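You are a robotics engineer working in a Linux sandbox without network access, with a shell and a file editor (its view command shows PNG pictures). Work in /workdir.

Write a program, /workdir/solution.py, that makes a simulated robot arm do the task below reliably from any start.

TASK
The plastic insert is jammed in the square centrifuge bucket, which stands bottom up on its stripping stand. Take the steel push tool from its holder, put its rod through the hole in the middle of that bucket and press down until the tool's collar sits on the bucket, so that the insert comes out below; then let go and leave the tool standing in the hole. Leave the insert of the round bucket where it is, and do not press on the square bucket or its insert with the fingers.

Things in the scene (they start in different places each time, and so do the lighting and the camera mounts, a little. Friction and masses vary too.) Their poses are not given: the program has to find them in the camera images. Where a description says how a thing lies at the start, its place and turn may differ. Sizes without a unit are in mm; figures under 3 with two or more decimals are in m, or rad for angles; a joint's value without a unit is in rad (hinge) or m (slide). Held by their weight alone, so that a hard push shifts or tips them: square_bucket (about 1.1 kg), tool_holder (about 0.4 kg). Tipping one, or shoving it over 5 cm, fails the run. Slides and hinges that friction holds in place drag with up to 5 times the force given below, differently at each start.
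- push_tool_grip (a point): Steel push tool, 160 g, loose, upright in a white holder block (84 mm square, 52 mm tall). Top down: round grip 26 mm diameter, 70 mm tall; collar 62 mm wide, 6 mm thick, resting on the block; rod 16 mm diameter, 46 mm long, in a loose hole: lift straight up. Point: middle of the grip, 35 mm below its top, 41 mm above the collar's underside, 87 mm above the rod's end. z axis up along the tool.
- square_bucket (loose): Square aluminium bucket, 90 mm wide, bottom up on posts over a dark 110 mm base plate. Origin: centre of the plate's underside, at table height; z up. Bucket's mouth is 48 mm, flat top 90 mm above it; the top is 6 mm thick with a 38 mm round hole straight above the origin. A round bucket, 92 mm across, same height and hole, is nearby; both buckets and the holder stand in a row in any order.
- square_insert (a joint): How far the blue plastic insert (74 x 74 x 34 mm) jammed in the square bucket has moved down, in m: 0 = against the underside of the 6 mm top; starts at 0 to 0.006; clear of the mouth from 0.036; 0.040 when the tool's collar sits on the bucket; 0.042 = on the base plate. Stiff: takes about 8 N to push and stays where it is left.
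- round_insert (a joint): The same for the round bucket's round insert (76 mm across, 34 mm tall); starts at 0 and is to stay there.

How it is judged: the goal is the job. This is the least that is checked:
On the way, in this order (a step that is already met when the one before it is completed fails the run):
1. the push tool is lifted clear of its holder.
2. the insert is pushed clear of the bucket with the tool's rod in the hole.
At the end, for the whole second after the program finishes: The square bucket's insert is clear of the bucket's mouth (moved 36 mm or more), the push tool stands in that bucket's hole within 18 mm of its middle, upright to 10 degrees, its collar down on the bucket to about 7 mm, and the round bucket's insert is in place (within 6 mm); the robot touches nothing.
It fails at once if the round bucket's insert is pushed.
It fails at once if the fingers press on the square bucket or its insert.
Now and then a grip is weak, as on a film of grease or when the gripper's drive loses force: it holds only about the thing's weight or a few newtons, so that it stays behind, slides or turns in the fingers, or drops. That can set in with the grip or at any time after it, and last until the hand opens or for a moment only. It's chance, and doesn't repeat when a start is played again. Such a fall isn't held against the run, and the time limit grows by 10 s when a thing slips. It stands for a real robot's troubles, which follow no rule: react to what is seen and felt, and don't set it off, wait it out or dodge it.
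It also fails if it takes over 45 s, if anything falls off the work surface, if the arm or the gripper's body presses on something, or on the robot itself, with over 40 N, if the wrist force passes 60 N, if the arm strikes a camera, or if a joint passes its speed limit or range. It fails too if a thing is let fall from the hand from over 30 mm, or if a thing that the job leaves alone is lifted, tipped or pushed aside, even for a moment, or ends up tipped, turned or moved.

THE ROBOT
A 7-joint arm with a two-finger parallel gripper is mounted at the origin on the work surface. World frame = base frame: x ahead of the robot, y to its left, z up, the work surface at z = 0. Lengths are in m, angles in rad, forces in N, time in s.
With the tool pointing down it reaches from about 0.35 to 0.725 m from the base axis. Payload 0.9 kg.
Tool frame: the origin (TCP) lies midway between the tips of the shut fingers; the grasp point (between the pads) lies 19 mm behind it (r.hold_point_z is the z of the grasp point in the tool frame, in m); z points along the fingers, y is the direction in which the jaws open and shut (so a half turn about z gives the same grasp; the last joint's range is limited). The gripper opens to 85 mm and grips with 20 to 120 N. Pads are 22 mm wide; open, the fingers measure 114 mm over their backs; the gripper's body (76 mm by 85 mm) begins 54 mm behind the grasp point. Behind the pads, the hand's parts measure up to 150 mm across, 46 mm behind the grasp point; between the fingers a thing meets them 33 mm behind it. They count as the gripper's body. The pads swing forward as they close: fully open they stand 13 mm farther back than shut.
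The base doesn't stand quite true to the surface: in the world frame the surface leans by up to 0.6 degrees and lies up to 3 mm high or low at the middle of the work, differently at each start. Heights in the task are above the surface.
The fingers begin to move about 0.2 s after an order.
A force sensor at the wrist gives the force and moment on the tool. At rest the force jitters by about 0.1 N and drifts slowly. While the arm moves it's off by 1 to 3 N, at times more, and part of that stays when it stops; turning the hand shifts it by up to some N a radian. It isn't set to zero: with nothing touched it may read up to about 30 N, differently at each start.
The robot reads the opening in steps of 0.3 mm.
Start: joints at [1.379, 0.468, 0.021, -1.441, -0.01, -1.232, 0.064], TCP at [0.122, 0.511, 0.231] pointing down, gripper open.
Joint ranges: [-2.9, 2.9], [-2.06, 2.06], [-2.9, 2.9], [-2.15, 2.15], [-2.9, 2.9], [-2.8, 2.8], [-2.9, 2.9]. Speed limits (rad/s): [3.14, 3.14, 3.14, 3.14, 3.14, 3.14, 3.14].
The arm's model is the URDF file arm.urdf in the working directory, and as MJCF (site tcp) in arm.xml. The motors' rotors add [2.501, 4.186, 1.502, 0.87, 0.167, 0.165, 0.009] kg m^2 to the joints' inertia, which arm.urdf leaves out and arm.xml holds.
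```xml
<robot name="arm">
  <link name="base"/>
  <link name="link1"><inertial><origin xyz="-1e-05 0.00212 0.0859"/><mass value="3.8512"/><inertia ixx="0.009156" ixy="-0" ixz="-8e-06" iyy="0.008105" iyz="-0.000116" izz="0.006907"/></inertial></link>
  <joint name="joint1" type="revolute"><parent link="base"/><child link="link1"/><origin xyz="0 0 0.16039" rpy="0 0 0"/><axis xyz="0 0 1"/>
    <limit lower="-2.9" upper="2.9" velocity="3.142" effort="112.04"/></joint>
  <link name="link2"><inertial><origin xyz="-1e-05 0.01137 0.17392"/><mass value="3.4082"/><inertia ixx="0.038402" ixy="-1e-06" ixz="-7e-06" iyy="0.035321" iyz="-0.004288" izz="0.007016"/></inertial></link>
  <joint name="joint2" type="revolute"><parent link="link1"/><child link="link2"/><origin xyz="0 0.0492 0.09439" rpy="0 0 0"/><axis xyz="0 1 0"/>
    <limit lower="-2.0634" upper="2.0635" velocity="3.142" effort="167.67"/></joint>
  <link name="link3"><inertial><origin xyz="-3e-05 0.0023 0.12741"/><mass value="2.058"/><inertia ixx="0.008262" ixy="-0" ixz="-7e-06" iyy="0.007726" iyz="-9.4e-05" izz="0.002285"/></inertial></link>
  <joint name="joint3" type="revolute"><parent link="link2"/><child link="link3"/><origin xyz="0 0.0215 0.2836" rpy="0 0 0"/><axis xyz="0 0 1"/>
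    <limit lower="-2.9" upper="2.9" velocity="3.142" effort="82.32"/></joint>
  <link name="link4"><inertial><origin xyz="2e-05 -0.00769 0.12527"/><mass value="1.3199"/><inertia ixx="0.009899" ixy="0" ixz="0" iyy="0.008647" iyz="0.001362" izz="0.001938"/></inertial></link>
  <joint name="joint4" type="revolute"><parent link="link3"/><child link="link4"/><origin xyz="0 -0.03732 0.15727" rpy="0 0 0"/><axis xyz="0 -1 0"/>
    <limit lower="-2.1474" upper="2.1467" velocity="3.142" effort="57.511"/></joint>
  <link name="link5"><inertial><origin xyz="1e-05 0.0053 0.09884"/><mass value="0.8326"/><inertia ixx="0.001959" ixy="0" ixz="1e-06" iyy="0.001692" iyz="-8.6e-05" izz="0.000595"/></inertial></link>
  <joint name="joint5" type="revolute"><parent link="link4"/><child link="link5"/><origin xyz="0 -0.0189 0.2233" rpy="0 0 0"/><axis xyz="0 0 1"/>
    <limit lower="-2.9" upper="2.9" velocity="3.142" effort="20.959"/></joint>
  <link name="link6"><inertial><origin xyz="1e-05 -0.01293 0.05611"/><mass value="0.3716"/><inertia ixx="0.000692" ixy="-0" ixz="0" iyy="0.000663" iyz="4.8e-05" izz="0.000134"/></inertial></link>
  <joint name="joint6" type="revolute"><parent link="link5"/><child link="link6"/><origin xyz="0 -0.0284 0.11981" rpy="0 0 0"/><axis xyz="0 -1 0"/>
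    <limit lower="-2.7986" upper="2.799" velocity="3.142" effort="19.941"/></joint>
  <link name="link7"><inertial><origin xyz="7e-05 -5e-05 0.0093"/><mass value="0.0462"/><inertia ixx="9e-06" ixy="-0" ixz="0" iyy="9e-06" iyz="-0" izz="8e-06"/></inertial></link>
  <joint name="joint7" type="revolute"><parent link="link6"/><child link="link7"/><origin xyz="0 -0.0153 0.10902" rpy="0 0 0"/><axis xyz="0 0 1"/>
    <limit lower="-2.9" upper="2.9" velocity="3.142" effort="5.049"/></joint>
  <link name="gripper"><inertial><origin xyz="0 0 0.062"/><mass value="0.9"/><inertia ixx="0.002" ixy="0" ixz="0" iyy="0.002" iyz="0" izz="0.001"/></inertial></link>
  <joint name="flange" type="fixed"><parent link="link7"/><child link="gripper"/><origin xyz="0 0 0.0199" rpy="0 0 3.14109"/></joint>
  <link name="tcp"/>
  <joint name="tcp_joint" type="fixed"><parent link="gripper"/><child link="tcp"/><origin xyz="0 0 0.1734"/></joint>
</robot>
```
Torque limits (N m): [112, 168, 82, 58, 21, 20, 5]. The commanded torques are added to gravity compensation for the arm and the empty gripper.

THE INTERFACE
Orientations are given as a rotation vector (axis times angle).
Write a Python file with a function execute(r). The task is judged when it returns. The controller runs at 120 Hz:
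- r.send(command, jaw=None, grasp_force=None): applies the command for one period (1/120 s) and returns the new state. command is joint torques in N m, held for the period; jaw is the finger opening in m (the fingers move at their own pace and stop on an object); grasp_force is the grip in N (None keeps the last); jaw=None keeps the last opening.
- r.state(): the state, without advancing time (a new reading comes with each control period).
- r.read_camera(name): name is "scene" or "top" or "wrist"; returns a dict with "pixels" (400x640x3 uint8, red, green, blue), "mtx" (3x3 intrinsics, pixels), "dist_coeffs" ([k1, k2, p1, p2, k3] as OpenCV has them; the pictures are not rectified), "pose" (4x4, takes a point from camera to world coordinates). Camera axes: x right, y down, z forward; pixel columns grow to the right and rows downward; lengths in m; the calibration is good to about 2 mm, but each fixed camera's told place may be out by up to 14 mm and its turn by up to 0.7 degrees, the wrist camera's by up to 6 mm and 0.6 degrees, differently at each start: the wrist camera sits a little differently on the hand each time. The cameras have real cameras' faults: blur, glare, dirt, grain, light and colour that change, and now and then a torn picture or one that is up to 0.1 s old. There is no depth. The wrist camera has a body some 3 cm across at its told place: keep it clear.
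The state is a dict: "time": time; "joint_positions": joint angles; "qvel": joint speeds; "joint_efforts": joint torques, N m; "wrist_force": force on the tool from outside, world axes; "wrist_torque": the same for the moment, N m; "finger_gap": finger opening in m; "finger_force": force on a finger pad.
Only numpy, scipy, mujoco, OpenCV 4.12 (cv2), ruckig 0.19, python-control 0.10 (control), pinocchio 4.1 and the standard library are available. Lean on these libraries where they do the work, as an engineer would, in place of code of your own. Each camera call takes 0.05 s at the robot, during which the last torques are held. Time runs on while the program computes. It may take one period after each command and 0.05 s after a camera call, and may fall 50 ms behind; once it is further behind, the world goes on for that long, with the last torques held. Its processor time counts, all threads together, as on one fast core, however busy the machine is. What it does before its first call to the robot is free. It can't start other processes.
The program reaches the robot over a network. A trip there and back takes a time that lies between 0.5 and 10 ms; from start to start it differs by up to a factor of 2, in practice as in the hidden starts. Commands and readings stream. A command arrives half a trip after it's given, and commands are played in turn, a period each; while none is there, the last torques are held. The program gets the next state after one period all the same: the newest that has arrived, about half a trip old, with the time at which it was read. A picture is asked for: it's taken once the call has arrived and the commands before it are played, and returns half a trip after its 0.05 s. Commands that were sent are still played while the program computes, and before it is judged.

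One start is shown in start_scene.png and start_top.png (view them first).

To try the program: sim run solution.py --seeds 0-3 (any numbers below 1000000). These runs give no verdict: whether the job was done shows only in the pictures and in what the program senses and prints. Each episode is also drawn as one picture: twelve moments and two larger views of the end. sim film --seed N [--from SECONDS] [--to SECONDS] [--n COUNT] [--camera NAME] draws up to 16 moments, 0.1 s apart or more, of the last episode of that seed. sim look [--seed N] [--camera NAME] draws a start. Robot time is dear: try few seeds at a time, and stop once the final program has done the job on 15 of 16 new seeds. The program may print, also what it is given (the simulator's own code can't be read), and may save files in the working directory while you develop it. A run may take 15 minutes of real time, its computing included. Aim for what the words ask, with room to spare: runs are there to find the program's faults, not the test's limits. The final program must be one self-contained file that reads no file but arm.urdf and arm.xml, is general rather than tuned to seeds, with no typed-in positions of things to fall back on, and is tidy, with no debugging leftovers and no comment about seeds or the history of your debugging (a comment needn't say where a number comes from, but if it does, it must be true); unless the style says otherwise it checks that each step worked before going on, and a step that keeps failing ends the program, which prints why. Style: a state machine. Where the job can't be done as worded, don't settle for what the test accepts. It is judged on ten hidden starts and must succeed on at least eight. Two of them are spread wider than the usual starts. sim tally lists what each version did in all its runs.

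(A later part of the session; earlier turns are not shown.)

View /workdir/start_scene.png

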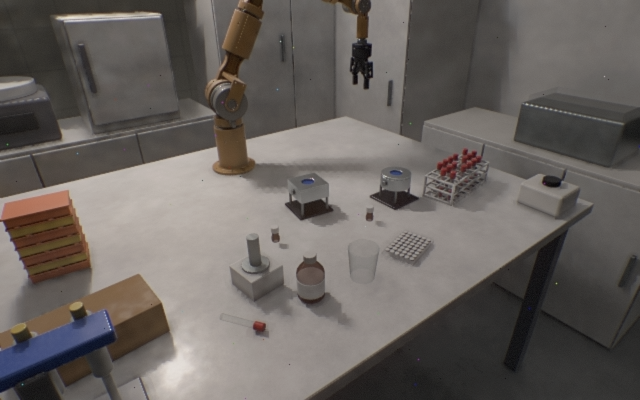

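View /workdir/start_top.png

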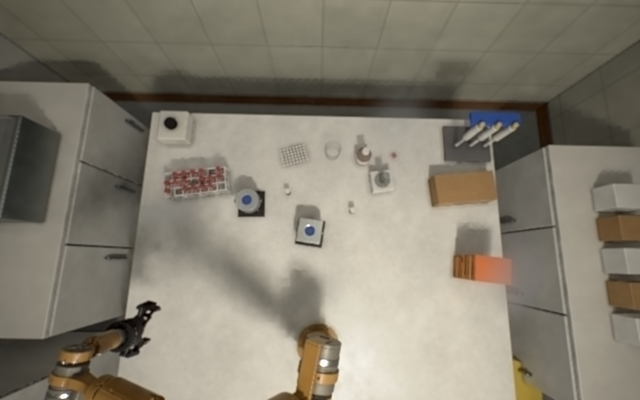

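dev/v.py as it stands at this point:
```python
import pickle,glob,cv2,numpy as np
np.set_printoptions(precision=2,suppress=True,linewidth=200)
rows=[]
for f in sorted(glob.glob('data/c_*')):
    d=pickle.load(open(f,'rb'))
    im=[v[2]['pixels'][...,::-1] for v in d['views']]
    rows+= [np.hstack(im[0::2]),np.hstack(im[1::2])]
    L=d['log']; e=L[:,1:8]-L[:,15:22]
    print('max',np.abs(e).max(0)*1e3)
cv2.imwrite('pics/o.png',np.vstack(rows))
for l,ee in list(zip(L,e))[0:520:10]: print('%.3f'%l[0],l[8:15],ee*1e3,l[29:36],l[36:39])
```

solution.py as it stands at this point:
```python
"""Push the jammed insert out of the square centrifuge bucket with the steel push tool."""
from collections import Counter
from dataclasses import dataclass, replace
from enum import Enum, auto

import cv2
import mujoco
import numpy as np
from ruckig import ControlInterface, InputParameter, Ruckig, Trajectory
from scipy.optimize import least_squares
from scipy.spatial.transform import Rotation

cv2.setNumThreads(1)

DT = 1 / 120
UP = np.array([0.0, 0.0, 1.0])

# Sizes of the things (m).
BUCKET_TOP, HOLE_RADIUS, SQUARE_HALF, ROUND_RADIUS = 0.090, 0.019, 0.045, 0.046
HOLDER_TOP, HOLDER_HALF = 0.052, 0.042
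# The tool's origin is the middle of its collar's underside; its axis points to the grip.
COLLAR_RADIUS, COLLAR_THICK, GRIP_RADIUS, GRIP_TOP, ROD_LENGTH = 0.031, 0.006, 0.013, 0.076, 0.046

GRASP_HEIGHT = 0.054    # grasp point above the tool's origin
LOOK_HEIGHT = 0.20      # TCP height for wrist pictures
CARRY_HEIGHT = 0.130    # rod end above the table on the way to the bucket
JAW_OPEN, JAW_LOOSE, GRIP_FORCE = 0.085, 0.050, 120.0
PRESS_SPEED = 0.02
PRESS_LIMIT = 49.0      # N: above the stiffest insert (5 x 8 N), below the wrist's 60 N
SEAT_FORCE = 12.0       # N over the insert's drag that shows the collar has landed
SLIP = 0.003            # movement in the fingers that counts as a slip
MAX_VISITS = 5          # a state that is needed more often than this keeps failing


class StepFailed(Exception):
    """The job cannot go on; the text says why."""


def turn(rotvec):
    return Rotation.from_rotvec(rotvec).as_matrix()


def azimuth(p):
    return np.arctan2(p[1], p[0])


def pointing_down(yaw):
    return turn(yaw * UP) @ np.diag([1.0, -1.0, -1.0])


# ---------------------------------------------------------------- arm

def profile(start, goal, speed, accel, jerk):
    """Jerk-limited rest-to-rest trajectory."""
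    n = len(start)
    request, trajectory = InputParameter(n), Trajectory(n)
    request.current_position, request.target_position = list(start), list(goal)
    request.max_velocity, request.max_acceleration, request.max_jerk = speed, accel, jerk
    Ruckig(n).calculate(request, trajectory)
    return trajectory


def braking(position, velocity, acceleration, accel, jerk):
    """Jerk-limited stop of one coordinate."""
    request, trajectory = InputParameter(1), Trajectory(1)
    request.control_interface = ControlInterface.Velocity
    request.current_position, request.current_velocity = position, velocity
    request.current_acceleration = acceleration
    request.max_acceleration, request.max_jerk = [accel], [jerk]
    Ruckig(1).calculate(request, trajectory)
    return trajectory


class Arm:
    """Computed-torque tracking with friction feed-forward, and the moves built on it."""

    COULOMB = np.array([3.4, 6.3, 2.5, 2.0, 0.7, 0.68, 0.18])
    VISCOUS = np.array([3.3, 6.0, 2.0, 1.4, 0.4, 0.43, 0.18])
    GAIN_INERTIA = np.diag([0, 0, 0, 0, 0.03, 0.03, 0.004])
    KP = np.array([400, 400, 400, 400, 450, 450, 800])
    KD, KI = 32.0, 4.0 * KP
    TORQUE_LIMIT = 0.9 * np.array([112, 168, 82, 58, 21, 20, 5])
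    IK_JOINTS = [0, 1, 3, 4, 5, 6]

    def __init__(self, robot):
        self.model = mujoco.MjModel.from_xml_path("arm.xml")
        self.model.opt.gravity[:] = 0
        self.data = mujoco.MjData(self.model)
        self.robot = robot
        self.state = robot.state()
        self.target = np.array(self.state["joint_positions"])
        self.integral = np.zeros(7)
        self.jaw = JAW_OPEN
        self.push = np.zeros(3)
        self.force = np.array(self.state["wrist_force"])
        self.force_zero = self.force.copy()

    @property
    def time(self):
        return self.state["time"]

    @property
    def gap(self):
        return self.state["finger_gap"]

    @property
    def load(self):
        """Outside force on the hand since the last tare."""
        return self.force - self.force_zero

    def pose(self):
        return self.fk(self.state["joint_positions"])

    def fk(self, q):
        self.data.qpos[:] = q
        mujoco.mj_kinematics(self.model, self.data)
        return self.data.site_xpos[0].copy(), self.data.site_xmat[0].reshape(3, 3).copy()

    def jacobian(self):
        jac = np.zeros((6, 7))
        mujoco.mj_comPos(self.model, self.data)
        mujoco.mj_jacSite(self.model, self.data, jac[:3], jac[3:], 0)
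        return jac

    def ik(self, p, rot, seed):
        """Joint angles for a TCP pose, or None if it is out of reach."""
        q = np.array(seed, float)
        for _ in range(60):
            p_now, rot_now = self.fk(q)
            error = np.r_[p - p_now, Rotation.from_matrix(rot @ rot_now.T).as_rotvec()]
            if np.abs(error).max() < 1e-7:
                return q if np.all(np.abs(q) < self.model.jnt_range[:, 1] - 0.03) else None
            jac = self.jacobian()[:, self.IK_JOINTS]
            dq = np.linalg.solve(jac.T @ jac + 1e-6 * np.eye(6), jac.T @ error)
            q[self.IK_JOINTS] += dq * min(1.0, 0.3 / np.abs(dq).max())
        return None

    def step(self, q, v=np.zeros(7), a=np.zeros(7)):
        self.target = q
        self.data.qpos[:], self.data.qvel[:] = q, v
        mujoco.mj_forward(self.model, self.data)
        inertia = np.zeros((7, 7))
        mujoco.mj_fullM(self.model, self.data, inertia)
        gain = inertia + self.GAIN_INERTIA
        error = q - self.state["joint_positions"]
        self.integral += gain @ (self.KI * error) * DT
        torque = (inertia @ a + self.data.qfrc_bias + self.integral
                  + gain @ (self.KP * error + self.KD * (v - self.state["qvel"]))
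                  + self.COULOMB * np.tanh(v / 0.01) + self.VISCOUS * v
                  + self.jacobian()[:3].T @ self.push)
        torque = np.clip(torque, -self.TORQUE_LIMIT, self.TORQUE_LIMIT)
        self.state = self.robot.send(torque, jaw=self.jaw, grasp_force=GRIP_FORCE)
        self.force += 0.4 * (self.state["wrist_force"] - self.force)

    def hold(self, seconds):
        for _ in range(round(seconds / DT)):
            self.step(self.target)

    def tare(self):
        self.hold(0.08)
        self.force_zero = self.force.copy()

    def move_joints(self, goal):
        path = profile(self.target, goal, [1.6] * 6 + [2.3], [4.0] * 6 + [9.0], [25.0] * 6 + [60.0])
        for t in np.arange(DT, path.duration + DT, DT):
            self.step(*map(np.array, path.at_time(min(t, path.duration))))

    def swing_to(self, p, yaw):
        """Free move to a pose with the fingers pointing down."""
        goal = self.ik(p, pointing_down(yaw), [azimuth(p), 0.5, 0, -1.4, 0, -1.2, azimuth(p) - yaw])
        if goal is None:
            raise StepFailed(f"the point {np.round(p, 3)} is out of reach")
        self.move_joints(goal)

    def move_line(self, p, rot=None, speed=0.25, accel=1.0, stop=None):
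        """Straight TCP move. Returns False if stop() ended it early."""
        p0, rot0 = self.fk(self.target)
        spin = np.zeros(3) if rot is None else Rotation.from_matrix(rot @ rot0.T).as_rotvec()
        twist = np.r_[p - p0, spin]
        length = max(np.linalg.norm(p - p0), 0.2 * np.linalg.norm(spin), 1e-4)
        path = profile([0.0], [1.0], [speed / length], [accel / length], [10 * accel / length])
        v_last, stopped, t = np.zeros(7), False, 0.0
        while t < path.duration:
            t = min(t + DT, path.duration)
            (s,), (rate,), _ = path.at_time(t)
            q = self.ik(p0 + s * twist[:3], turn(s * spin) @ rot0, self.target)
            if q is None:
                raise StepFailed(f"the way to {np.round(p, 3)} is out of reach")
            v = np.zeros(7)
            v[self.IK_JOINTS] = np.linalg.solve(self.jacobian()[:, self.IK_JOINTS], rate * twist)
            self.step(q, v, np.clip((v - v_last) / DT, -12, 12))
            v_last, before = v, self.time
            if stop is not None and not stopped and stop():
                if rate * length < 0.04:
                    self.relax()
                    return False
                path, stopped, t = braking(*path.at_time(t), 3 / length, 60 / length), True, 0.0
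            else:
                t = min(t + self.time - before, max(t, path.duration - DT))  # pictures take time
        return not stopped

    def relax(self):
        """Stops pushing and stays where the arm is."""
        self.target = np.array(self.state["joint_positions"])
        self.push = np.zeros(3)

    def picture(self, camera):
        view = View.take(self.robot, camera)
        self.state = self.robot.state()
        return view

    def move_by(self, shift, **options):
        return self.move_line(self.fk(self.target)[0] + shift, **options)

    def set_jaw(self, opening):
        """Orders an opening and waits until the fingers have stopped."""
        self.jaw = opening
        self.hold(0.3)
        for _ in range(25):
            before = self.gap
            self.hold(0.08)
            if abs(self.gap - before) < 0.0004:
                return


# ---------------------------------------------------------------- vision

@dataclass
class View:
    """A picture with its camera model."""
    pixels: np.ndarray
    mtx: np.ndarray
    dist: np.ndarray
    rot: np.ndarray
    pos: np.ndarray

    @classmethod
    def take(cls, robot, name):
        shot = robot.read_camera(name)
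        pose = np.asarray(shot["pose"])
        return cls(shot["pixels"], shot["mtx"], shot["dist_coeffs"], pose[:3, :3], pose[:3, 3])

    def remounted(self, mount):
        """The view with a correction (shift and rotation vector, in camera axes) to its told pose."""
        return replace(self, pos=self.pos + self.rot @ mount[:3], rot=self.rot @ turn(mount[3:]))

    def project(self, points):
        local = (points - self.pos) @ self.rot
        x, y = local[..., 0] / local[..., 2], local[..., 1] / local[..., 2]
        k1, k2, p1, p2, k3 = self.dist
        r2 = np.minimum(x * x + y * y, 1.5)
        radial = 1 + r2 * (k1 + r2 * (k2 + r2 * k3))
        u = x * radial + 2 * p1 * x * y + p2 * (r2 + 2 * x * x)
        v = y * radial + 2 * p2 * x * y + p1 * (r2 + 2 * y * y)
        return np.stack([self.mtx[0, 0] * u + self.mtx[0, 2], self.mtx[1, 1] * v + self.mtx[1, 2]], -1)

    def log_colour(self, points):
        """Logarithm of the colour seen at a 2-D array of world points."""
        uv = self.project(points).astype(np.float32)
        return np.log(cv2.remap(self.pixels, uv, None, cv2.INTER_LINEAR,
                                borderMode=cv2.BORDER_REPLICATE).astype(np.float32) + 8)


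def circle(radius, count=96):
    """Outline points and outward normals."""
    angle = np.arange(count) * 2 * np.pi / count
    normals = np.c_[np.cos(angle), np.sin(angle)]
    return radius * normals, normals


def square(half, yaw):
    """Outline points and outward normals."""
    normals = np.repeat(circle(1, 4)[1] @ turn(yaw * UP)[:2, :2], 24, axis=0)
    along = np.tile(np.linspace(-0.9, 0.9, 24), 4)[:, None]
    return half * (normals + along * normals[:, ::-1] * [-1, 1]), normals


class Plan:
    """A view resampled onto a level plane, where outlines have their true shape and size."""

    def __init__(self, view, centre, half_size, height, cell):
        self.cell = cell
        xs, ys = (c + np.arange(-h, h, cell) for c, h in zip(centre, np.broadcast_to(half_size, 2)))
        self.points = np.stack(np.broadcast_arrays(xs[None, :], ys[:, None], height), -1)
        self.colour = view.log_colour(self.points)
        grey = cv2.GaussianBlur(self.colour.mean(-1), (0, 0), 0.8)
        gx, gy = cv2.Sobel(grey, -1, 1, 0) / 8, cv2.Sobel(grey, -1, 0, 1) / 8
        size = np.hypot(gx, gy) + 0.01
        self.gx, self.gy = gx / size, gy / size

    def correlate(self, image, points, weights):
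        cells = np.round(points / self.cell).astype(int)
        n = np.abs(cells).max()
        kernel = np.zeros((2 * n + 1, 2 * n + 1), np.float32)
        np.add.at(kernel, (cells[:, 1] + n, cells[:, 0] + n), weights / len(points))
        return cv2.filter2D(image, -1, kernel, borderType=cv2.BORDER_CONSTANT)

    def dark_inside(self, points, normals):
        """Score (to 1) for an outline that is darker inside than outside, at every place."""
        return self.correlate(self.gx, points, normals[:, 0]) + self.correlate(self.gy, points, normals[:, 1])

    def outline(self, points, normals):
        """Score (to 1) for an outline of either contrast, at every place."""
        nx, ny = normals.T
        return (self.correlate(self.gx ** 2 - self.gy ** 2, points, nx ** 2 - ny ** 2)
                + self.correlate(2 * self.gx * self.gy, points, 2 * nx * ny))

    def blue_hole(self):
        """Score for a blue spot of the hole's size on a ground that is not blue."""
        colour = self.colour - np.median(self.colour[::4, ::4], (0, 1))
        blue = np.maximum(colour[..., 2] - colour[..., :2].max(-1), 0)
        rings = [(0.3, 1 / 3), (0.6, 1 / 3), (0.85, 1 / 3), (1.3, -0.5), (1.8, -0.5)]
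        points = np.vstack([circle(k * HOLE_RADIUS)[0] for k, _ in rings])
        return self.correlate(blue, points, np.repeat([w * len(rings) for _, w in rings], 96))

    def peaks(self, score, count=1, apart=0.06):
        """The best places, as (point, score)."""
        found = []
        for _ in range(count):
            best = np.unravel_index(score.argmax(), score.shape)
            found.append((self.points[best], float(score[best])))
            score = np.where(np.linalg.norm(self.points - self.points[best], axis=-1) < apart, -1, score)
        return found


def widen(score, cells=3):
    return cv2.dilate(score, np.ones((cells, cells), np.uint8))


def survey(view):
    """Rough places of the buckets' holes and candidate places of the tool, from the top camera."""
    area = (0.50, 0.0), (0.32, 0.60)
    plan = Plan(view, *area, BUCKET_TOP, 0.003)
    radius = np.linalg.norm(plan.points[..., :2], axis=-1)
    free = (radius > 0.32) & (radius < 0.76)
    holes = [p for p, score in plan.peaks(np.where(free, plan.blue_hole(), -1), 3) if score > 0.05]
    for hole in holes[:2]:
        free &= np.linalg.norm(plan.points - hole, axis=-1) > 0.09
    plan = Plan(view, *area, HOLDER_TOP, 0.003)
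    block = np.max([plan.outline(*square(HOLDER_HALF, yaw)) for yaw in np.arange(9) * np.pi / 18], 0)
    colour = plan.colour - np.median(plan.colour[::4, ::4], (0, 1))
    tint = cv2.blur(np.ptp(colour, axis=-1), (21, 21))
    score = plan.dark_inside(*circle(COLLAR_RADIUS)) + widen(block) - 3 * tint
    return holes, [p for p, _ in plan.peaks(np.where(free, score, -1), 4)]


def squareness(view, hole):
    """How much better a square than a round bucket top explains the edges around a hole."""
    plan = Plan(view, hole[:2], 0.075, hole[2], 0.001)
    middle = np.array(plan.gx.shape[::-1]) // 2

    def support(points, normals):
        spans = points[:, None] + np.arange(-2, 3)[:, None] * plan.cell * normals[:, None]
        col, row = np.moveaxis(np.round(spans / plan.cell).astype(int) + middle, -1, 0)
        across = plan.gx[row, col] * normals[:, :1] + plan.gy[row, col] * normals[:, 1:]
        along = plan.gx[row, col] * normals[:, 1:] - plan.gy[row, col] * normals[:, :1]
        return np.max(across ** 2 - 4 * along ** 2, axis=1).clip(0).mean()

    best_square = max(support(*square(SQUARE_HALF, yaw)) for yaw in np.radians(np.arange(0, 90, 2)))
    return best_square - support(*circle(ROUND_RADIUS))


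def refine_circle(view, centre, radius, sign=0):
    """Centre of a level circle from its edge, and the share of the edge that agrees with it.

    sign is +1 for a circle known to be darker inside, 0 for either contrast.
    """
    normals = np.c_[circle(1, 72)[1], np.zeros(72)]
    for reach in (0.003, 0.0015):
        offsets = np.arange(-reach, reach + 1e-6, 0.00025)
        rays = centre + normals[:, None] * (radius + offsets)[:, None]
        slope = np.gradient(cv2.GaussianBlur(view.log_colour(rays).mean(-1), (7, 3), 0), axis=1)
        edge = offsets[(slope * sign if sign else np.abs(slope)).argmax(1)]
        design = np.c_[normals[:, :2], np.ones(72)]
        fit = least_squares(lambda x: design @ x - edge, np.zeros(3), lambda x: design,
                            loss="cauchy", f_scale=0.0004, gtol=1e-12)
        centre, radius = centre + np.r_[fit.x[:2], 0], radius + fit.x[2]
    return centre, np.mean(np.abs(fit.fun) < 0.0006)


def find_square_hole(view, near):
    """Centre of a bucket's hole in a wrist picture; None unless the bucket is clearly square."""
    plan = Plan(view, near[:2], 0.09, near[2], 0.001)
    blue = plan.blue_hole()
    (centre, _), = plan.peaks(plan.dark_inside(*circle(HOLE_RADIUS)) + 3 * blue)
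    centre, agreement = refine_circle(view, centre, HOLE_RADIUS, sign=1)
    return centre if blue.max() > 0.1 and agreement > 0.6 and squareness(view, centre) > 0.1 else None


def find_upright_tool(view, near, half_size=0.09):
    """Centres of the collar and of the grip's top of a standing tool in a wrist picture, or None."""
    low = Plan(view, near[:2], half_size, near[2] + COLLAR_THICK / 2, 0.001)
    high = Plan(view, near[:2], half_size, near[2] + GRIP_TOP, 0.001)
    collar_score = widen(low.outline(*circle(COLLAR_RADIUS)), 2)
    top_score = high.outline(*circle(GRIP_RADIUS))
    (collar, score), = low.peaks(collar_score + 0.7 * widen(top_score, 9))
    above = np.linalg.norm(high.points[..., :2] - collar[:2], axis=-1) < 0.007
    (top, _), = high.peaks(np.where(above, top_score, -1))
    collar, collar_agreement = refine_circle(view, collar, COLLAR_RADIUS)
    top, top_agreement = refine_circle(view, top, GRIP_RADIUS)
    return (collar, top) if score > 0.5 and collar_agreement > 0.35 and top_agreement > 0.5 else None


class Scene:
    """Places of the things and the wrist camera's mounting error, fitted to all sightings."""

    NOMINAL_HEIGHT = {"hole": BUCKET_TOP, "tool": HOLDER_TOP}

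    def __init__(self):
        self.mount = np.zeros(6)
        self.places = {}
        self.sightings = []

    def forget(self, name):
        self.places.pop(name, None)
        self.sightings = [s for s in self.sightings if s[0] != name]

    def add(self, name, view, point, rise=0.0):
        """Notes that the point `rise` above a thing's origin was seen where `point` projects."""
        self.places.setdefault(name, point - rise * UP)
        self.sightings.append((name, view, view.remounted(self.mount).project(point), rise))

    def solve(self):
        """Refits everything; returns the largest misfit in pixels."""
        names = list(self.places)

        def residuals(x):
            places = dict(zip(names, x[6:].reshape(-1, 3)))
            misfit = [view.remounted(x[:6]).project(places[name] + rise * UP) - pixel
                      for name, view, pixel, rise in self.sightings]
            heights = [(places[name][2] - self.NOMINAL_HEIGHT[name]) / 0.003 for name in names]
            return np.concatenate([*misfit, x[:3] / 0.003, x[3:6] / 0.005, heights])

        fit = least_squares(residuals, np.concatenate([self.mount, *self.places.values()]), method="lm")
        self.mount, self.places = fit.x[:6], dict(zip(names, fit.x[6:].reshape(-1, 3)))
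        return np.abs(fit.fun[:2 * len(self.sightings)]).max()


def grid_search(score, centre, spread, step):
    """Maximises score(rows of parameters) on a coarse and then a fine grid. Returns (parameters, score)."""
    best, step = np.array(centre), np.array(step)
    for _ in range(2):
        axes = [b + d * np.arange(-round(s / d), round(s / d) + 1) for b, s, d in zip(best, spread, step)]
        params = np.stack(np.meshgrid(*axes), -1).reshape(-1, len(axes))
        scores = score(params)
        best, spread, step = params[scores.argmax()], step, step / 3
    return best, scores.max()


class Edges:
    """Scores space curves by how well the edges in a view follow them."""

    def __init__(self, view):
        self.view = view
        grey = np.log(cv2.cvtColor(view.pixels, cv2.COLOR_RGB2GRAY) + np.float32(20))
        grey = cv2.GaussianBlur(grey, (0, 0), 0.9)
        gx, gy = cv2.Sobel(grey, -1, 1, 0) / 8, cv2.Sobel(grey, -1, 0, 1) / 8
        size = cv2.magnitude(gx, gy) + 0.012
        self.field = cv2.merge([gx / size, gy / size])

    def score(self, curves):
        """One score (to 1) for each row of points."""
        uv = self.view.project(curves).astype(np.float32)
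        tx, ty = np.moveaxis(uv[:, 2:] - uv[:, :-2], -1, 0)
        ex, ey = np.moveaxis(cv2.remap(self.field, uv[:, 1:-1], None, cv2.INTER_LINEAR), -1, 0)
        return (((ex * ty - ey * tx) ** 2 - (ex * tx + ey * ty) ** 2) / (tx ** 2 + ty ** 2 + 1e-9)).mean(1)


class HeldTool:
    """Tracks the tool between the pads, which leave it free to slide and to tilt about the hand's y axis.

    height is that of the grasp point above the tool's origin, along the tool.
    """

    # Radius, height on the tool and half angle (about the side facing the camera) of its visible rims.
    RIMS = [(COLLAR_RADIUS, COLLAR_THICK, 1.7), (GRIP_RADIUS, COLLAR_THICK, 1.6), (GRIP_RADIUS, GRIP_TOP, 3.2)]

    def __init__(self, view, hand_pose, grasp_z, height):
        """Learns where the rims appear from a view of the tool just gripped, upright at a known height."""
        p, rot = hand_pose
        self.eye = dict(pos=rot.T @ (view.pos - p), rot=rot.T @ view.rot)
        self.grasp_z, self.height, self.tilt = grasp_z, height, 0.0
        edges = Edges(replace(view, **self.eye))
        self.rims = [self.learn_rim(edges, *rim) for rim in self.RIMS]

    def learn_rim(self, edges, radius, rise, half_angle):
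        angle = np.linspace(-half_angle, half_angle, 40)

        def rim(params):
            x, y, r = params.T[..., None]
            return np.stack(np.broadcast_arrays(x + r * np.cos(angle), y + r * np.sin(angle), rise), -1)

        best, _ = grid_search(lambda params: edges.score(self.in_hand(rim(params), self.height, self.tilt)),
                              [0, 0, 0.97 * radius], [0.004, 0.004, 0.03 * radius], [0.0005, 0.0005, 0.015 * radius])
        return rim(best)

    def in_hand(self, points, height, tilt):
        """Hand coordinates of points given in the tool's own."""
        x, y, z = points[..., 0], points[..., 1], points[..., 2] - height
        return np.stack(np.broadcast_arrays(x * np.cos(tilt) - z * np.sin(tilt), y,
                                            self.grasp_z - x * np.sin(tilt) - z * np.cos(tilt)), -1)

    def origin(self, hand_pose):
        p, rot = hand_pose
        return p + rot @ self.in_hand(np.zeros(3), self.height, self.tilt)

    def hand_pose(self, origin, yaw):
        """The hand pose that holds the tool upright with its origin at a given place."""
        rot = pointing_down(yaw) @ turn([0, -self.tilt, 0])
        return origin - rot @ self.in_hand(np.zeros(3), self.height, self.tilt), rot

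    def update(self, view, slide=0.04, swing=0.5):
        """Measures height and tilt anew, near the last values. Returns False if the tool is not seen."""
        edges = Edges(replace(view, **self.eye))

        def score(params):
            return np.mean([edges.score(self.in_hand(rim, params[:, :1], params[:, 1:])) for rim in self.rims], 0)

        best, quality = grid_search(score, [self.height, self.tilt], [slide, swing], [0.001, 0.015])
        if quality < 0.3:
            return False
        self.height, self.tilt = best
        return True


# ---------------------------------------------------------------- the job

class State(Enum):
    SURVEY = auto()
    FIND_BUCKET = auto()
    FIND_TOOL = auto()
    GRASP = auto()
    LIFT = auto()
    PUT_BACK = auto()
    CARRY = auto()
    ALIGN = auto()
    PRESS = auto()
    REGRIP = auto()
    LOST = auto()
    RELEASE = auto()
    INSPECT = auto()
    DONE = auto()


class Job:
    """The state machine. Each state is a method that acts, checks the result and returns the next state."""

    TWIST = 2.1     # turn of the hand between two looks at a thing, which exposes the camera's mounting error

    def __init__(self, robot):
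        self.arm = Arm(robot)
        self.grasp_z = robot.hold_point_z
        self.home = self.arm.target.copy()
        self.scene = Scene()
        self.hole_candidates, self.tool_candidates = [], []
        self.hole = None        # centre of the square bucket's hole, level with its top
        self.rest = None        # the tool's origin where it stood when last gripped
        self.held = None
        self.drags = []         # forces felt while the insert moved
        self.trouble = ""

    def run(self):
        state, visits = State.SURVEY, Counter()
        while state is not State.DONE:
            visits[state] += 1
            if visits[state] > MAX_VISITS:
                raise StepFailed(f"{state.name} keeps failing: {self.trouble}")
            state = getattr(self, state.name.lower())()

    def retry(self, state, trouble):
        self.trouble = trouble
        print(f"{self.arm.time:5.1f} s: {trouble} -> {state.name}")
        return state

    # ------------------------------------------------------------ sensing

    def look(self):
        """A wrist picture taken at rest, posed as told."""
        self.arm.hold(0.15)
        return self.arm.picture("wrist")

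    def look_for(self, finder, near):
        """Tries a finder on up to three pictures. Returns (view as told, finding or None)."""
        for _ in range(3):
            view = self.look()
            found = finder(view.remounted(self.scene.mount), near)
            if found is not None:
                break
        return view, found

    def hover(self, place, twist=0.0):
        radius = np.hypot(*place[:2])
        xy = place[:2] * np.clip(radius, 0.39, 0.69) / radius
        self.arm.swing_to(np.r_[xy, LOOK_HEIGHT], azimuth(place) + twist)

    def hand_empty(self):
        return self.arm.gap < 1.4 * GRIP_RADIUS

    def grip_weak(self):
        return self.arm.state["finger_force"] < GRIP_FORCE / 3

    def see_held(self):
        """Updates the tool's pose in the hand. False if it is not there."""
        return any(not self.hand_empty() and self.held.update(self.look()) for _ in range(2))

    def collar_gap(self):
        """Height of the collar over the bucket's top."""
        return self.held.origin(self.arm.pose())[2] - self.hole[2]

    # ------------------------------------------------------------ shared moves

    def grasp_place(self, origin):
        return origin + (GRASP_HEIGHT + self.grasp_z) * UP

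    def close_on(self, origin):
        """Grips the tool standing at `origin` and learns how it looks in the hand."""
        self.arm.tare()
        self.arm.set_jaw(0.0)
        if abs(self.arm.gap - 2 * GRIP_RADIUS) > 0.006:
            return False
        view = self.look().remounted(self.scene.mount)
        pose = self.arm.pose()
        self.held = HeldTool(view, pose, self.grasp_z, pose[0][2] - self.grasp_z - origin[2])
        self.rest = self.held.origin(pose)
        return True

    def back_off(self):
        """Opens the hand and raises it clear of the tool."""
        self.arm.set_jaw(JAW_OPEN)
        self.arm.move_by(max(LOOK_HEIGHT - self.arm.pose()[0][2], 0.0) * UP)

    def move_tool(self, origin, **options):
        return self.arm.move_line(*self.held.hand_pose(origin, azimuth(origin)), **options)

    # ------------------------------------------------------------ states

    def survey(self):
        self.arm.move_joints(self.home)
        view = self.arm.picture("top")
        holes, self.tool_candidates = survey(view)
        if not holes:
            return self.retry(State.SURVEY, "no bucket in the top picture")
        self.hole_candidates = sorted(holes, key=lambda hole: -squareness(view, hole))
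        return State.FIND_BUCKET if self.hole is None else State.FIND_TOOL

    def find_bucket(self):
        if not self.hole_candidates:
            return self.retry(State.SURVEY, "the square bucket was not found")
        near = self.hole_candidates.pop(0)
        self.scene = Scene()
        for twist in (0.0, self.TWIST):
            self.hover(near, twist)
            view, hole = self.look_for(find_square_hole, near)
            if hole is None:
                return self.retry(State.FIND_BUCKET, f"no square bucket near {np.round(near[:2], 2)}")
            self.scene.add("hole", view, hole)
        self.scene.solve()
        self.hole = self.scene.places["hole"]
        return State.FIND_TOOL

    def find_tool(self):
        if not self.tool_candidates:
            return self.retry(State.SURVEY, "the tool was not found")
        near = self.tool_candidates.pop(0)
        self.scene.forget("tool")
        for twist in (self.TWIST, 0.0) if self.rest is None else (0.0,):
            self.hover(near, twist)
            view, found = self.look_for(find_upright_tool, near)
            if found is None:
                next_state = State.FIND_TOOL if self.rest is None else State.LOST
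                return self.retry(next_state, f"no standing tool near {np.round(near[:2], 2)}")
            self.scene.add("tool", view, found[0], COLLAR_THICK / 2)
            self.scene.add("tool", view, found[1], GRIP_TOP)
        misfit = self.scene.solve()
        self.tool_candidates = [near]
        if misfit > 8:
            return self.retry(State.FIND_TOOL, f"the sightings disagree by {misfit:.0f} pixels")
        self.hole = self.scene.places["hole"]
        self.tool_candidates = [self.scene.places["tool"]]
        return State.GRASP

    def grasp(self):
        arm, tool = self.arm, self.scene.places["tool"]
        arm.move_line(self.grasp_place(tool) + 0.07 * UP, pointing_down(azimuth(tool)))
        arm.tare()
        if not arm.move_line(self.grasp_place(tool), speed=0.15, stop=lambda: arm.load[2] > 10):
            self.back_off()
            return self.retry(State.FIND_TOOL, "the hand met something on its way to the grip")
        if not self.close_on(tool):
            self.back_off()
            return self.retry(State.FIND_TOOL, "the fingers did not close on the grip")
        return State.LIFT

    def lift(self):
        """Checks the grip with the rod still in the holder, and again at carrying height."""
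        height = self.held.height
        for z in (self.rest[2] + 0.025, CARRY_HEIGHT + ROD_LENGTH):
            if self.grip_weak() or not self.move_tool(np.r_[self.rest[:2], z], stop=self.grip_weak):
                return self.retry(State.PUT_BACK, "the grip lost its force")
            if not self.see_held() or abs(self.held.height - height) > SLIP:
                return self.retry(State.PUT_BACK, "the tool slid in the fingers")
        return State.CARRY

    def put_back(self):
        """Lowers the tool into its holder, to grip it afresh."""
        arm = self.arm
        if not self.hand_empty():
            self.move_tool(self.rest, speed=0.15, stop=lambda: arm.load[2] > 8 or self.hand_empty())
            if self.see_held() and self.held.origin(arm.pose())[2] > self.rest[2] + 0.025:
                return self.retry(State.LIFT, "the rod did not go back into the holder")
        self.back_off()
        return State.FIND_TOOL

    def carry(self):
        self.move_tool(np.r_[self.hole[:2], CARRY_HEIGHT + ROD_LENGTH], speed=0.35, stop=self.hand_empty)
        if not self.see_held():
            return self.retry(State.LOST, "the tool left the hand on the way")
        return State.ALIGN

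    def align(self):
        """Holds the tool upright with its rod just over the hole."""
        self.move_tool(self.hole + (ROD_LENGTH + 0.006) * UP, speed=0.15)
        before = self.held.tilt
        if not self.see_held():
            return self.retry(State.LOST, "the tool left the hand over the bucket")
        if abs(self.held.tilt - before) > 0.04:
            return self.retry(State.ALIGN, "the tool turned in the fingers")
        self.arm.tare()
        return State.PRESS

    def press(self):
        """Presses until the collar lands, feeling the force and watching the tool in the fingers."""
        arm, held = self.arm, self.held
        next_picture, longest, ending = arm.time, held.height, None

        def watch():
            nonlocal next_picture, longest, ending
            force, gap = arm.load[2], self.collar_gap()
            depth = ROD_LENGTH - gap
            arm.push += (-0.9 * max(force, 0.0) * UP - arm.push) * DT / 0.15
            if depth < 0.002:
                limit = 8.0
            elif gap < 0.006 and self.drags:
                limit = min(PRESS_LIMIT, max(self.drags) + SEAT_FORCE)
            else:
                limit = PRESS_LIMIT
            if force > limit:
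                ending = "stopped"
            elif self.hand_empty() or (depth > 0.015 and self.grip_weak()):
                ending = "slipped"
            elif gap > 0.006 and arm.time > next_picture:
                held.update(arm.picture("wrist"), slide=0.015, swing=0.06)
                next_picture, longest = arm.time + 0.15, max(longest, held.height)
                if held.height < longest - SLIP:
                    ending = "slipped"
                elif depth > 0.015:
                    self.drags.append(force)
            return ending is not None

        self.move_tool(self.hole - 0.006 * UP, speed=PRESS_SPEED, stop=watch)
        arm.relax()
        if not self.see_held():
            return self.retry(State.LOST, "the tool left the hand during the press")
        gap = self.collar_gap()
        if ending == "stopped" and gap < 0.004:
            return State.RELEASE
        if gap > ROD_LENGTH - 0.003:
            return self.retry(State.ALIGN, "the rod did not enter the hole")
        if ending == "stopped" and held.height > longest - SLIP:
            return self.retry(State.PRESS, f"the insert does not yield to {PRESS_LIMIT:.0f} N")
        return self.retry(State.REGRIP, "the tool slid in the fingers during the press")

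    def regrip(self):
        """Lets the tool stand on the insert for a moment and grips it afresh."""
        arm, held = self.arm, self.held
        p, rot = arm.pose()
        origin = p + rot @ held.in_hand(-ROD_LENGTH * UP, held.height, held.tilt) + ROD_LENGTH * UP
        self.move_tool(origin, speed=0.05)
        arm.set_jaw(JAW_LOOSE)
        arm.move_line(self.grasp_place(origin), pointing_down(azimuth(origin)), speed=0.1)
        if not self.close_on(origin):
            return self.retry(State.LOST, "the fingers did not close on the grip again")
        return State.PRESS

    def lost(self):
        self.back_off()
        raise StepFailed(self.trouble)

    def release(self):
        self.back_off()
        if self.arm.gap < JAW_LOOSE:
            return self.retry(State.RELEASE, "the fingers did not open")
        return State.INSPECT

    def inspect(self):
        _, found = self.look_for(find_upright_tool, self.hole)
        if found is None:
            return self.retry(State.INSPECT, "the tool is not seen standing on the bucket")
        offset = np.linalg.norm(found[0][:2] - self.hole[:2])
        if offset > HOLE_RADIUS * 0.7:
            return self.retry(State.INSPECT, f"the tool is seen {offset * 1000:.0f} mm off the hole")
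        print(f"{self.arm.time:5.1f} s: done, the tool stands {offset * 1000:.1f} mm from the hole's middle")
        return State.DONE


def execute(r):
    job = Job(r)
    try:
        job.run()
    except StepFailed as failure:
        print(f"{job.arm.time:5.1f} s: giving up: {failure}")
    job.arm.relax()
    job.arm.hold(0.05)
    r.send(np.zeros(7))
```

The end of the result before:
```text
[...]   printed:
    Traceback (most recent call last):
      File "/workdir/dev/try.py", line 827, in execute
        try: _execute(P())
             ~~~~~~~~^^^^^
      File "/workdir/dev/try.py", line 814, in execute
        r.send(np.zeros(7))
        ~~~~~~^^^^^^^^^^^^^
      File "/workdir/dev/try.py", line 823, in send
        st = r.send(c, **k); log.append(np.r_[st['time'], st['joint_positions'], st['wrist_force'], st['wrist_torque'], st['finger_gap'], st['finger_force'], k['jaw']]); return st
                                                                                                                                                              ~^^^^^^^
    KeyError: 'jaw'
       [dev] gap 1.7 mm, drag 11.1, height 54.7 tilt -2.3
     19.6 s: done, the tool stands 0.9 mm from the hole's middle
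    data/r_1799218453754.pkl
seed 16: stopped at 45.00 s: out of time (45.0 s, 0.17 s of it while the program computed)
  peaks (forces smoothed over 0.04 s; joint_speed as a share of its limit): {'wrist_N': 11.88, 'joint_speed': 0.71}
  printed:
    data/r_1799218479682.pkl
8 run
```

```bash
cd /workdir; cat > dev/lg.py <<'E'
import pickle,sys,numpy as np
sys.path.insert(0,'.')
from solution import *
np.set_printoptions(precision=1,suppress=True,linewidth=200)
class R:
    def state(s): return dict(joint_positions=np.zeros(7),wrist_force=np.zeros(3))
A=Arm(R()); d=pickle.load(open(sys.argv[1],'rb')); L=d['log']; a,b,n=map(float,sys.argv[2:5])
print([round(s[1]['time'],2) for s in d['shots']])
k=(L[:,0]>a)&(L[:,0]<b); f0=L[k][0,8:11]
for l in L[k][::int(n)]: print('%.2f'%l[0],A.fk(l[1:8])[0]*1e3,l[8:11]-f0,'%.1f %.1f'%(l[14]*1e3,l[15]))
E
python dev/lg.py data/r_1799218423939.pkl 5 45 100;python dev/lg.py data/r_1799218453754.pkl 12 18 12
```

```text
[0.06, 1.89, 3.43, 4.49, 6.03, 8.47, 15.79, 31.46]
5.01 [482.7 134.8 199.9] [0. 0. 0.] 85.0 0.0
5.84 [482.7 134.8 199.9] [-0.4 -0.4  0.6] 85.0 0.0
6.73 [470.6 127.8 156.1] [-0.6 -0.4  1.7] 85.0 0.0
7.57 [470.5 126.9  87. ] [-0.5 -0.3  0.7] 85.0 0.0
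8.40 [470.7 127.   87.2] [-4.  -0.3 20.7] 23.2 116.4
9.29 [470.4 126.7 111. ] [-0.7 -0.1 -0.9] 22.9 117.5
10.12 [470.7 126.9 112.2] [-0.7 -0.3 -1.1] 22.9 117.5
10.96 [470.7 126.9 112.2] [-0.7 -0.3 -1. ] 22.9 117.5
11.79 [470.7 126.9 112.2] [-0.8 -0.3 -1. ] 22.9 117.5
12.62 [470.7 126.9 112.2] [-0.8 -0.2 -1. ] 22.9 117.5
13.46 [470.7 126.9 112.4] [-0.8 -0.2 -0.8] 22.9 117.5
14.29 [470.7 126.9 112.4] [-0.7 -0.4 -1.1] 22.9 117.5
15.12 [470.7 126.9 112.4] [-0.7 -0.6 -1.1] 22.9 117.5
16.02 [470.6 126.8 130.4] [-0.9  0.2 -1.8] 22.9 117.5
16.85 [470.6 126.8 211.8] [-0.5 -0.5 -1.1] 22.9 117.5
17.68 [470.6 126.8 211.8] [-0.7 -0.3 -1. ] 22.9 117.5
18.52 [470.9 127.2 212.3] [-0.6 -0.4 -1. ] 22.9 117.5
19.35 [470.6 127.  212.3] [-0.8 -0.4 -1. ] 22.9 117.5
20.18 [470.6 127.  212.3] [-0.4 -0.2 -1.1] 22.9 117.5
21.02 [470.6 127.  212.3] [-0.4 -0.2 -1. ] 22.9 117.6
21.85 [470.6 127.  212.3] [-0.7 -0.3 -1.1] 22.9 117.5
22.68 [470.6 127.  212.3] [-0.7 -0.4 -1. ] 22.9 117.5
23.52 [470.6 127.  212.3] [-0.7 -0.4 -1.1] 22.9 117.5
24.35 [470.6 126.8 212.3] [-0.6 -0.3 -1.1] 22.9 117.5
25.18 [470.6 126.8 212.3] [-0.8 -0.3 -0.7] 22.9 117.5
26.02 [470.6 126.8 212.4] [-0.8 -0.6 -1. ] 22.9 117.5
26.85 [470.6 127.1 212.3] [-0.7 -0.1 -0.9] 22.9 117.5
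27.68 [470.6 127.1 212.3] [-0.7 -0.2 -0.9] 22.9 117.5
28.52 [470.6 127.1 212.3] [-0.7 -0.1 -0.9] 22.9 117.5
29.35 [470.6 127.1 212.3] [-0.9 -0.2 -1.2] 22.9 117.5
30.18 [470.9 127.2 212.3] [-0.5 -0.3 -0.9] 22.9 117.5
31.02 [470.9 127.2 212.3] [-0.8 -0.3 -0.9] 22.9 117.5
31.96 [450.5  47.3 211.8] [-0.  -0.7 -0.1] 22.9 117.5
32.79 [417.9 -82.3 211.9] [-1.2 -0.2 -0.8] 22.9 117.5
33.62 [417.8 -82.7 211.9] [-1.  -0.3 -0.9] 22.9 117.5
34.46 [418.1 -82.8 212.2] [-1.2 -0.3 -1. ] 22.9 117.5
35.29 [417.8 -82.7 211.9] [-1.2 -0.3 -0.9] 22.9 117.5
36.12 [417.9 -82.5 211.9] [-1.  -0.4 -0.9] 22.9 117.5
36.96 [417.9 -82.5 211.9] [-1.1 -0.2 -0.7] 22.9 117.5
37.79 [417.9 -82.5 211.9] [-0.8 -0.1 -0.9] 22.9 117.5
38.62 [417.9 -82.5 211.9] [-1.  -0.2 -0.9] 22.9 117.5
39.46 [417.9 -82.5 211.9] [-1.  -0.2 -1. ] 22.9 117.5
40.29 [417.9 -82.5 211.9] [-1.  -0.2 -1.1] 22.9 117.5
41.12 [417.9 -82.5 211.9] [-0.7 -0.4 -1. ] 22.9 117.5
41.96 [417.9 -82.5 211.9] [-0.9 -0.3 -1.1] 22.9 117.5
42.79 [417.9 -82.3 211.9] [-1.  -0.2 -0.9] 22.9 117.5
43.62 [417.9 -82.3 211.9] [-0.9 -0.2 -1. ] 22.9 117.5
44.46 [417.9 -82.3 211.9] [-1.4 -0.3 -1.1] 22.9 117.5
[0.06, 1.57, 3.11, 4.48, 6.02, 8.5, 9.15, 10.18, 14.23, 14.93, 15.08, 15.3, 15.52, 15.74, 15.96, 16.18, 16.4, 16.62, 16.83, 17.05, 17.27, 17.89, 19.55]
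12.01 [580.1 199.5 212. ] [0. 0. 0.] 22.9 117.6
12.11 [582.4 209.7 212. ] [0.2 0.2 0. ] 22.9 117.6
12.21 [582.8 211.3 212. ] [ 0.5 -1.3 -0.1] 22.9 117.6
12.31 [582.7 211.3 212. ] [ 0.2 -1.  -0.1] 22.9 117.6
12.41 [582.7 211.3 212. ] [ 0.4 -1.  -0. ] 22.9 117.6
12.51 [582.8 211.3 212. ] [ 0.2 -0.8  0. ] 22.9 117.6
12.61 [582.8 211.3 212. ] [ 0.2 -0.7 -0.2] 22.9 117.6
12.71 [582.8 211.3 212. ] [ 0.4 -0.7 -0.1] 22.9 117.6
12.81 [582.8 211.3 212. ] [ 0.3 -0.8 -0.1] 22.9 117.6
12.91 [582.8 211.3 212. ] [ 0.4 -0.8 -0.2] 22.9 117.6
13.01 [582.8 211.3 212. ] [ 0.2 -0.7 -0.1] 22.9 117.6
13.11 [582.7 211.3 212. ] [ 0.2 -1.2 -0.1] 22.9 117.6
13.21 [582.7 211.6 212. ] [ 0.4 -0.9  0.1] 22.9 117.6
13.31 [582.6 211.8 212. ] [ 0.4 -1.1  0.1] 22.9 117.6
13.41 [582.6 211.9 212. ] [ 0.3 -0.8 -0.1] 22.9 117.6
13.51 [582.6 211.9 212. ] [ 0.5 -0.9 -0.1] 22.9 117.6
13.61 [582.6 211.9 212. ] [ 0.2 -0.7 -0.3] 22.9 117.6
13.71 [582.6 211.9 211.9] [ 0.3 -1.  -0.6] 22.9 117.6
13.81 [582.8 212.  211.9] [ 0.3 -1.1 -0.1] 22.9 117.6
13.91 [582.9 212.  211.9] [ 0.1 -0.8 -0.2] 22.9 117.6
14.01 [582.9 212.  211.9] [ 0.2 -0.7 -0.2] 22.9 117.6
14.11 [582.9 212.  211.9] [ 0.4 -0.9 -0. ] 22.9 117.6
14.27 [582.9 212.  211.9] [ 0.2 -0.7 -0.1] 22.9 117.6
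14.37 [583.2 212.1 208.1] [ 1.1 -0.3  1.7] 22.9 117.6
14.47 [583.3 212.2 194.7] [-0.1 -0.8 -0.2] 22.9 117.5
14.57 [583.1 212.2 182.5] [-0.2 -1.2 -1.3] 22.9 117.5
14.67 [583.  212.3 179.2] [ 0.2 -0.5  0.1] 22.9 117.5
14.77 [583.  212.3 179.2] [ 0.4 -0.6 -0.2] 22.9 117.5
14.87 [583.  212.3 179.2] [ 0.4 -0.6 -0.2] 22.9 117.5
15.09 [583.  212.3 179.2] [ 0.4 -0.7 -0.1] 22.9 117.5
15.19 [582.8 212.2 176. ] [ 0.6 -0.4  0.2] 22.9 117.6
15.35 [582.6 212.1 172.7] [ 0.4 -0.7  0.2] 22.9 117.6
15.45 [582.7 212.1 170.8] [ 0.5 -0.6  0.4] 22.9 117.6
15.61 [582.7 212.2 167.7] [ 0.2 -0.3  0.2] 22.9 117.6
15.78 [583.  212.2 166.4] [-1.  -0.8 11.3] 22.9 118.5
15.88 [583.  212.2 164.2] [-0.8 -0.1 11.5] 22.9 118.6
16.03 [582.9 212.2 159. ] [-0.5 -0.4 11.2] 22.9 118.6
16.19 [582.8 212.2 155.5] [-0.1  0.4 10.9] 22.9 118.6
16.29 [582.8 212.2 153.5] [-0.2  0.7 10.6] 22.9 118.7
16.46 [582.8 212.2 150.4] [-0.2  0.4 11. ] 22.9 118.7
16.62 [582.8 212.2 147.2] [-0.3  0.6 11.2] 22.9 118.8
16.73 [582.8 212.2 145.2] [-0.2  0.8 11.3] 22.9 118.8
16.88 [582.8 212.2 142. ] [-0.3  0.5 10.8] 22.9 118.9
16.98 [582.8 212.2 140.1] [-0.3  0.5 11.5] 22.9 118.9
17.14 [582.8 212.2 137. ] [-0.1  1.2 11.2] 22.9 118.9
17.31 [582.8 212.2 133.7] [-0.9  1.1 10.8] 22.9 118.9
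17.41 [582.8 212.2 131.7] [-1.1  0.9 11.3] 22.9 118.9
17.51 [582.8 212.3 129.7] [-0.8  0.9 11. ] 22.9 118.9
17.61 [583.  212.3 128. ] [-1.8  0.7 19.2] 22.9 119.8
17.71 [583.3 212.4 128. ] [-3.  -0.8 16.3] 22.9 120.2
17.81 [583.5 212.4 128.1] [ 0.1 -0.4  8.3] 22.9 118.6
17.97 [583.5 212.4 128.1] [-0.  -0.4  8.6] 22.9 118.6
```

```bash
cd /workdir; python - <<'E'
s=open('solution.py').read()
s=s.replace("""            else:
                t = min(t + self.time - before, max(t, path.duration - DT))  # pictures take time
""","""            else:
                t += self.time - before     # stop() may have taken a picture
""")
open('solution.py','w').write(s)
E
sed -i "s/k\['jaw'\]/k.get('jaw',0)/" dev/rec.py
cat > dev/t5.py <<'E'
exec(open('solution.py').read()+open('dev/t2.py').read().split('\n',1)[1].split('for f in')[0])
ims=[]
for f in sorted(glob.glob('data/r_*'))+sorted(glob.glob('old/r_*')):
    d=pickle.load(open(f,'rb')); sh=d['shots']; top=V(sh[0][2]); holes,tools=survey(top); holes.sort(key=lambda h:-squareness(top,h)); S=Scene()
    for i in (1,2): v=V(sh[i][2]); S.add('hole',v,find_square_hole(v,holes[0]))
    S.solve()
    for i in (3,4): v=V(sh[i][2]); c,t=find_upright_tool(v.remounted(S.mount),tools[0]); S.add('tool',v,c,.003); S.add('tool',v,t,GRIP_TOP)
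    m=S.solve(); j=5 if 'data' in f else 6; v=V(sh[j][2]).remounted(S.mount);hp=A.fk(sh[j][1]['joint_positions'])
    H=HeldTool(v,hp,-.0187,.055); print(f[-9:],'%.1f'%m,S.mount*1e3,S.places['hole'][2]*1e3-90,S.places['tool'][2]*1e3-52,[r[0].round(4)[1]*0+(r[0]+r[-1])[1]*500 for r in H.rims[:1]])
    for i in range(j+1,len(sh)-1):
        ok=H.update(V(sh[i][2]),.01,.15); print('%.1f/%.1f'%(H.height*1e3-55,H.tilt*57.3),end=' ')
    print()
    if len(sh)>12:
        v=V(sh[-1][2]).remounted(S.mount); r=find_upright_tool(v,S.places['hole']); 
        if r is not None: print('    end',(r[0]-S.places['hole'])*1e3,(r[1]-S.places['hole'])*1e3)
        ims.append(v.pixels[50:330,180:480,::-1])
cv2.imwrite('pics/o.png',np.vstack([np.hstack(ims[:5]),np.hstack(ims[5:10])]))
E
python dev/t5.py
```

View /workdir/pics/o.png

```text
15287.pkl 3.0 [-0.7 -2.5  0.9 -1.2 -5.2 -1.5] -0.03367150305032851 1.6755859994764464 [np.float64(-1.5000000000000013)]
0.3/0.3 0.0/-0.6 1.0/1.7 1.0/2.0 1.0/1.7 1.0/1.7 1.0/1.7 1.0/2.0 0.7/1.7 1.0/1.7 1.0/1.7 1.0/1.4 0.7/1.7 0.7/1.7 1.0/1.4 1.0/1.7 
    end [-3.7 -2.5  3. ] [-1.5 -0.7 76. ]
22371.pkl 1.3 [ 4.9 -1.9  1.1 -0.1  0.9 -0.8] 1.2088454312265782 0.40889060098122343 [np.float64(2.0000000000000018)]
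0.0/0.0 0.0/-0.3 -0.7/-0.6 2.0/-0.9 2.0/-0.9 2.0/-0.9 2.0/-1.1 1.7/-1.7 2.0/-0.9 2.0/-0.9 1.0/-3.2 1.0/-3.2 1.3/-2.9 2.0/-0.9 2.0/-0.9 2.0/-0.9 
    end [ 3.6 -2.8  3. ] [ 1.3 -0.4 76. ]
23939.pkl 4.0 [-0.4  0.8  1.  -2.7 -5.8 -1.9] 1.4115404294799418 -0.6900426258454928 [np.float64(2.1666666666666674)]
0.3/0.0 
28039.pkl 0.9 [ 2.1  0.9 -1.   1.6  1.5 -0. ] -1.1294407248526284 -0.089007763436733 [np.float64(1.333333333333334)]
0.3/0.0 0.3/0.3 0.7/0.0 0.7/0.0 0.7/0.0 0.7/-0.3 0.7/-0.3 0.7/0.0 0.7/0.0 0.7/0.0 0.7/0.0 0.7/0.0 0.7/0.0 0.7/0.0 0.7/0.0 
    end [0.6 3.4 3. ] [-2.6  0.3 76. ]
53754.pkl 1.5 [ 5.9  1.  -1.5  4.2  4.8  0.2] 0.43473683085062476 -2.1807373527187295 [np.float64(-0.3333333333333348)]
0.0/0.0 0.0/0.0 -1.7/-1.7 -0.3/-0.3 -0.7/-0.3 -0.3/0.0 -0.7/0.0 -0.7/-0.3 -0.7/-0.3 -0.7/-0.3 -0.7/-0.3 -0.7/0.0 -0.7/-0.3 -0.7/-0.3 -0.7/-0.3 -2.0/-2.0 
    end [-0.1  0.9  3. ] [ 0.3  0.5 76. ]
61332.pkl 0.6 [-1.9 -0.1 -0.5  0.3 -1.4 -0. ] -1.7480109160997586 1.2767070620421066 [np.float64(-0.8333333333333317)]
0.0/0.0 0.0/-0.3 -0.7/0.3 -0.3/0.3 -0.3/0.3 -0.3/0.3 -0.7/0.3 -0.7/0.3 -0.7/-0.0 -0.7/0.3 -0.7/0.3 -0.7/0.3 -0.7/0.3 -0.7/0.6 -0.7/0.3 -0.7/-0.0 
    end [ 1.2 -4.   3. ] [-1.5 -0.1 76. ]
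71738.pkl 1.0 [ 0.1 -1.2 -1.1  3.   0.8  0.3] 0.12042663865753411 -0.7937032114238747 [np.float64(0.3333333333333348)]
0.0/0.0 
79682.pkl 0.5 [ 2.  -3.4 -0.2  3.3  0.9 -0.1] 0.44692459879134105 0.4609010408415557 [np.float64(-2.4999999999999987)]
0.3/0.3 0.3/0.0 
88893.pkl 0.4 [-0.4  4.9 -0.3 -2.7 -0.5 -0.2] -0.39205190462860173 -1.4476257585854668 [np.float64(2.666666666666668)]
0.3/0.0 0.3/0.0 0.3/0.0 0.3/-0.3 0.3/0.0 -0.7/-0.3 
    end [ 1.8 -3.5  3. ] [ 0.7 -0.1 76. ]
89167.pkl 0.8 [ 0.8  1.7 -0.9  1.2  2.   0.4] -1.0251601031826425 -0.4251855253284873 [np.float64(0.16666666666666566)]
0.0/-0.3 0.0/-0.3 0.0/-0.3 0.0/-0.3 0.0/0.0 -0.3/0.3 
    end [-2.  -0.6  3. ] [ 0.2 -0.3 76. ]
90187.pkl 0.7 [ 1.4  0.9 -0.6  1.   0.7 -0.1] -1.2895763726153433 0.4119995703983932 [np.float64(0.6666666666666661)]
0.0/0.0 0.3/0.0 0.0/-0.3 -0.3/-0.3 -0.3/-0.3 0.0/-1.7 
    end [-0.5  0.3  3. ] [-0.4 -0.7 76. ]
06185.pkl 0.8 [-0.2 -1.4 -0.8  2.6  1.3  0.6] -0.4282223123434079 0.07615857672470128 [np.float64(0.3333333333333348)]
10.0/5.7 10.0/5.7 10.0/5.7 10.0/5.7 10.0/5.7 10.0/5.7 
    end [21.1 -0.1  3. ] [26.8  1.  76. ]
27423.pkl 2.0 [ 1.7 -1.2  1.6 -2.6  3.9  0.9] 0.8834378600354427 0.9854335323890524 [np.float64(-0.6666666666666661)]
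0.0/0.0 0.0/-0.3 0.0/0.0 0.0/0.0 0.0/0.0 -0.3/1.4 
    end [0.5 0.7 3. ] [ 2.1  0.3 76. ]
31431.pkl 3.5 [ 2.8 -1.7  2.2 -3.5 -2.1 -1.4] 1.0230611634554663 1.5447540212265665 [np.float64(-1.8333333333333326)]
0.0/0.0 0.0/0.0 0.3/1.1 0.3/1.1 0.3/1.1 -1.7/-3.2 
    end [3.1 4.1 3. ] [-0.3  0.1 76. ]
```

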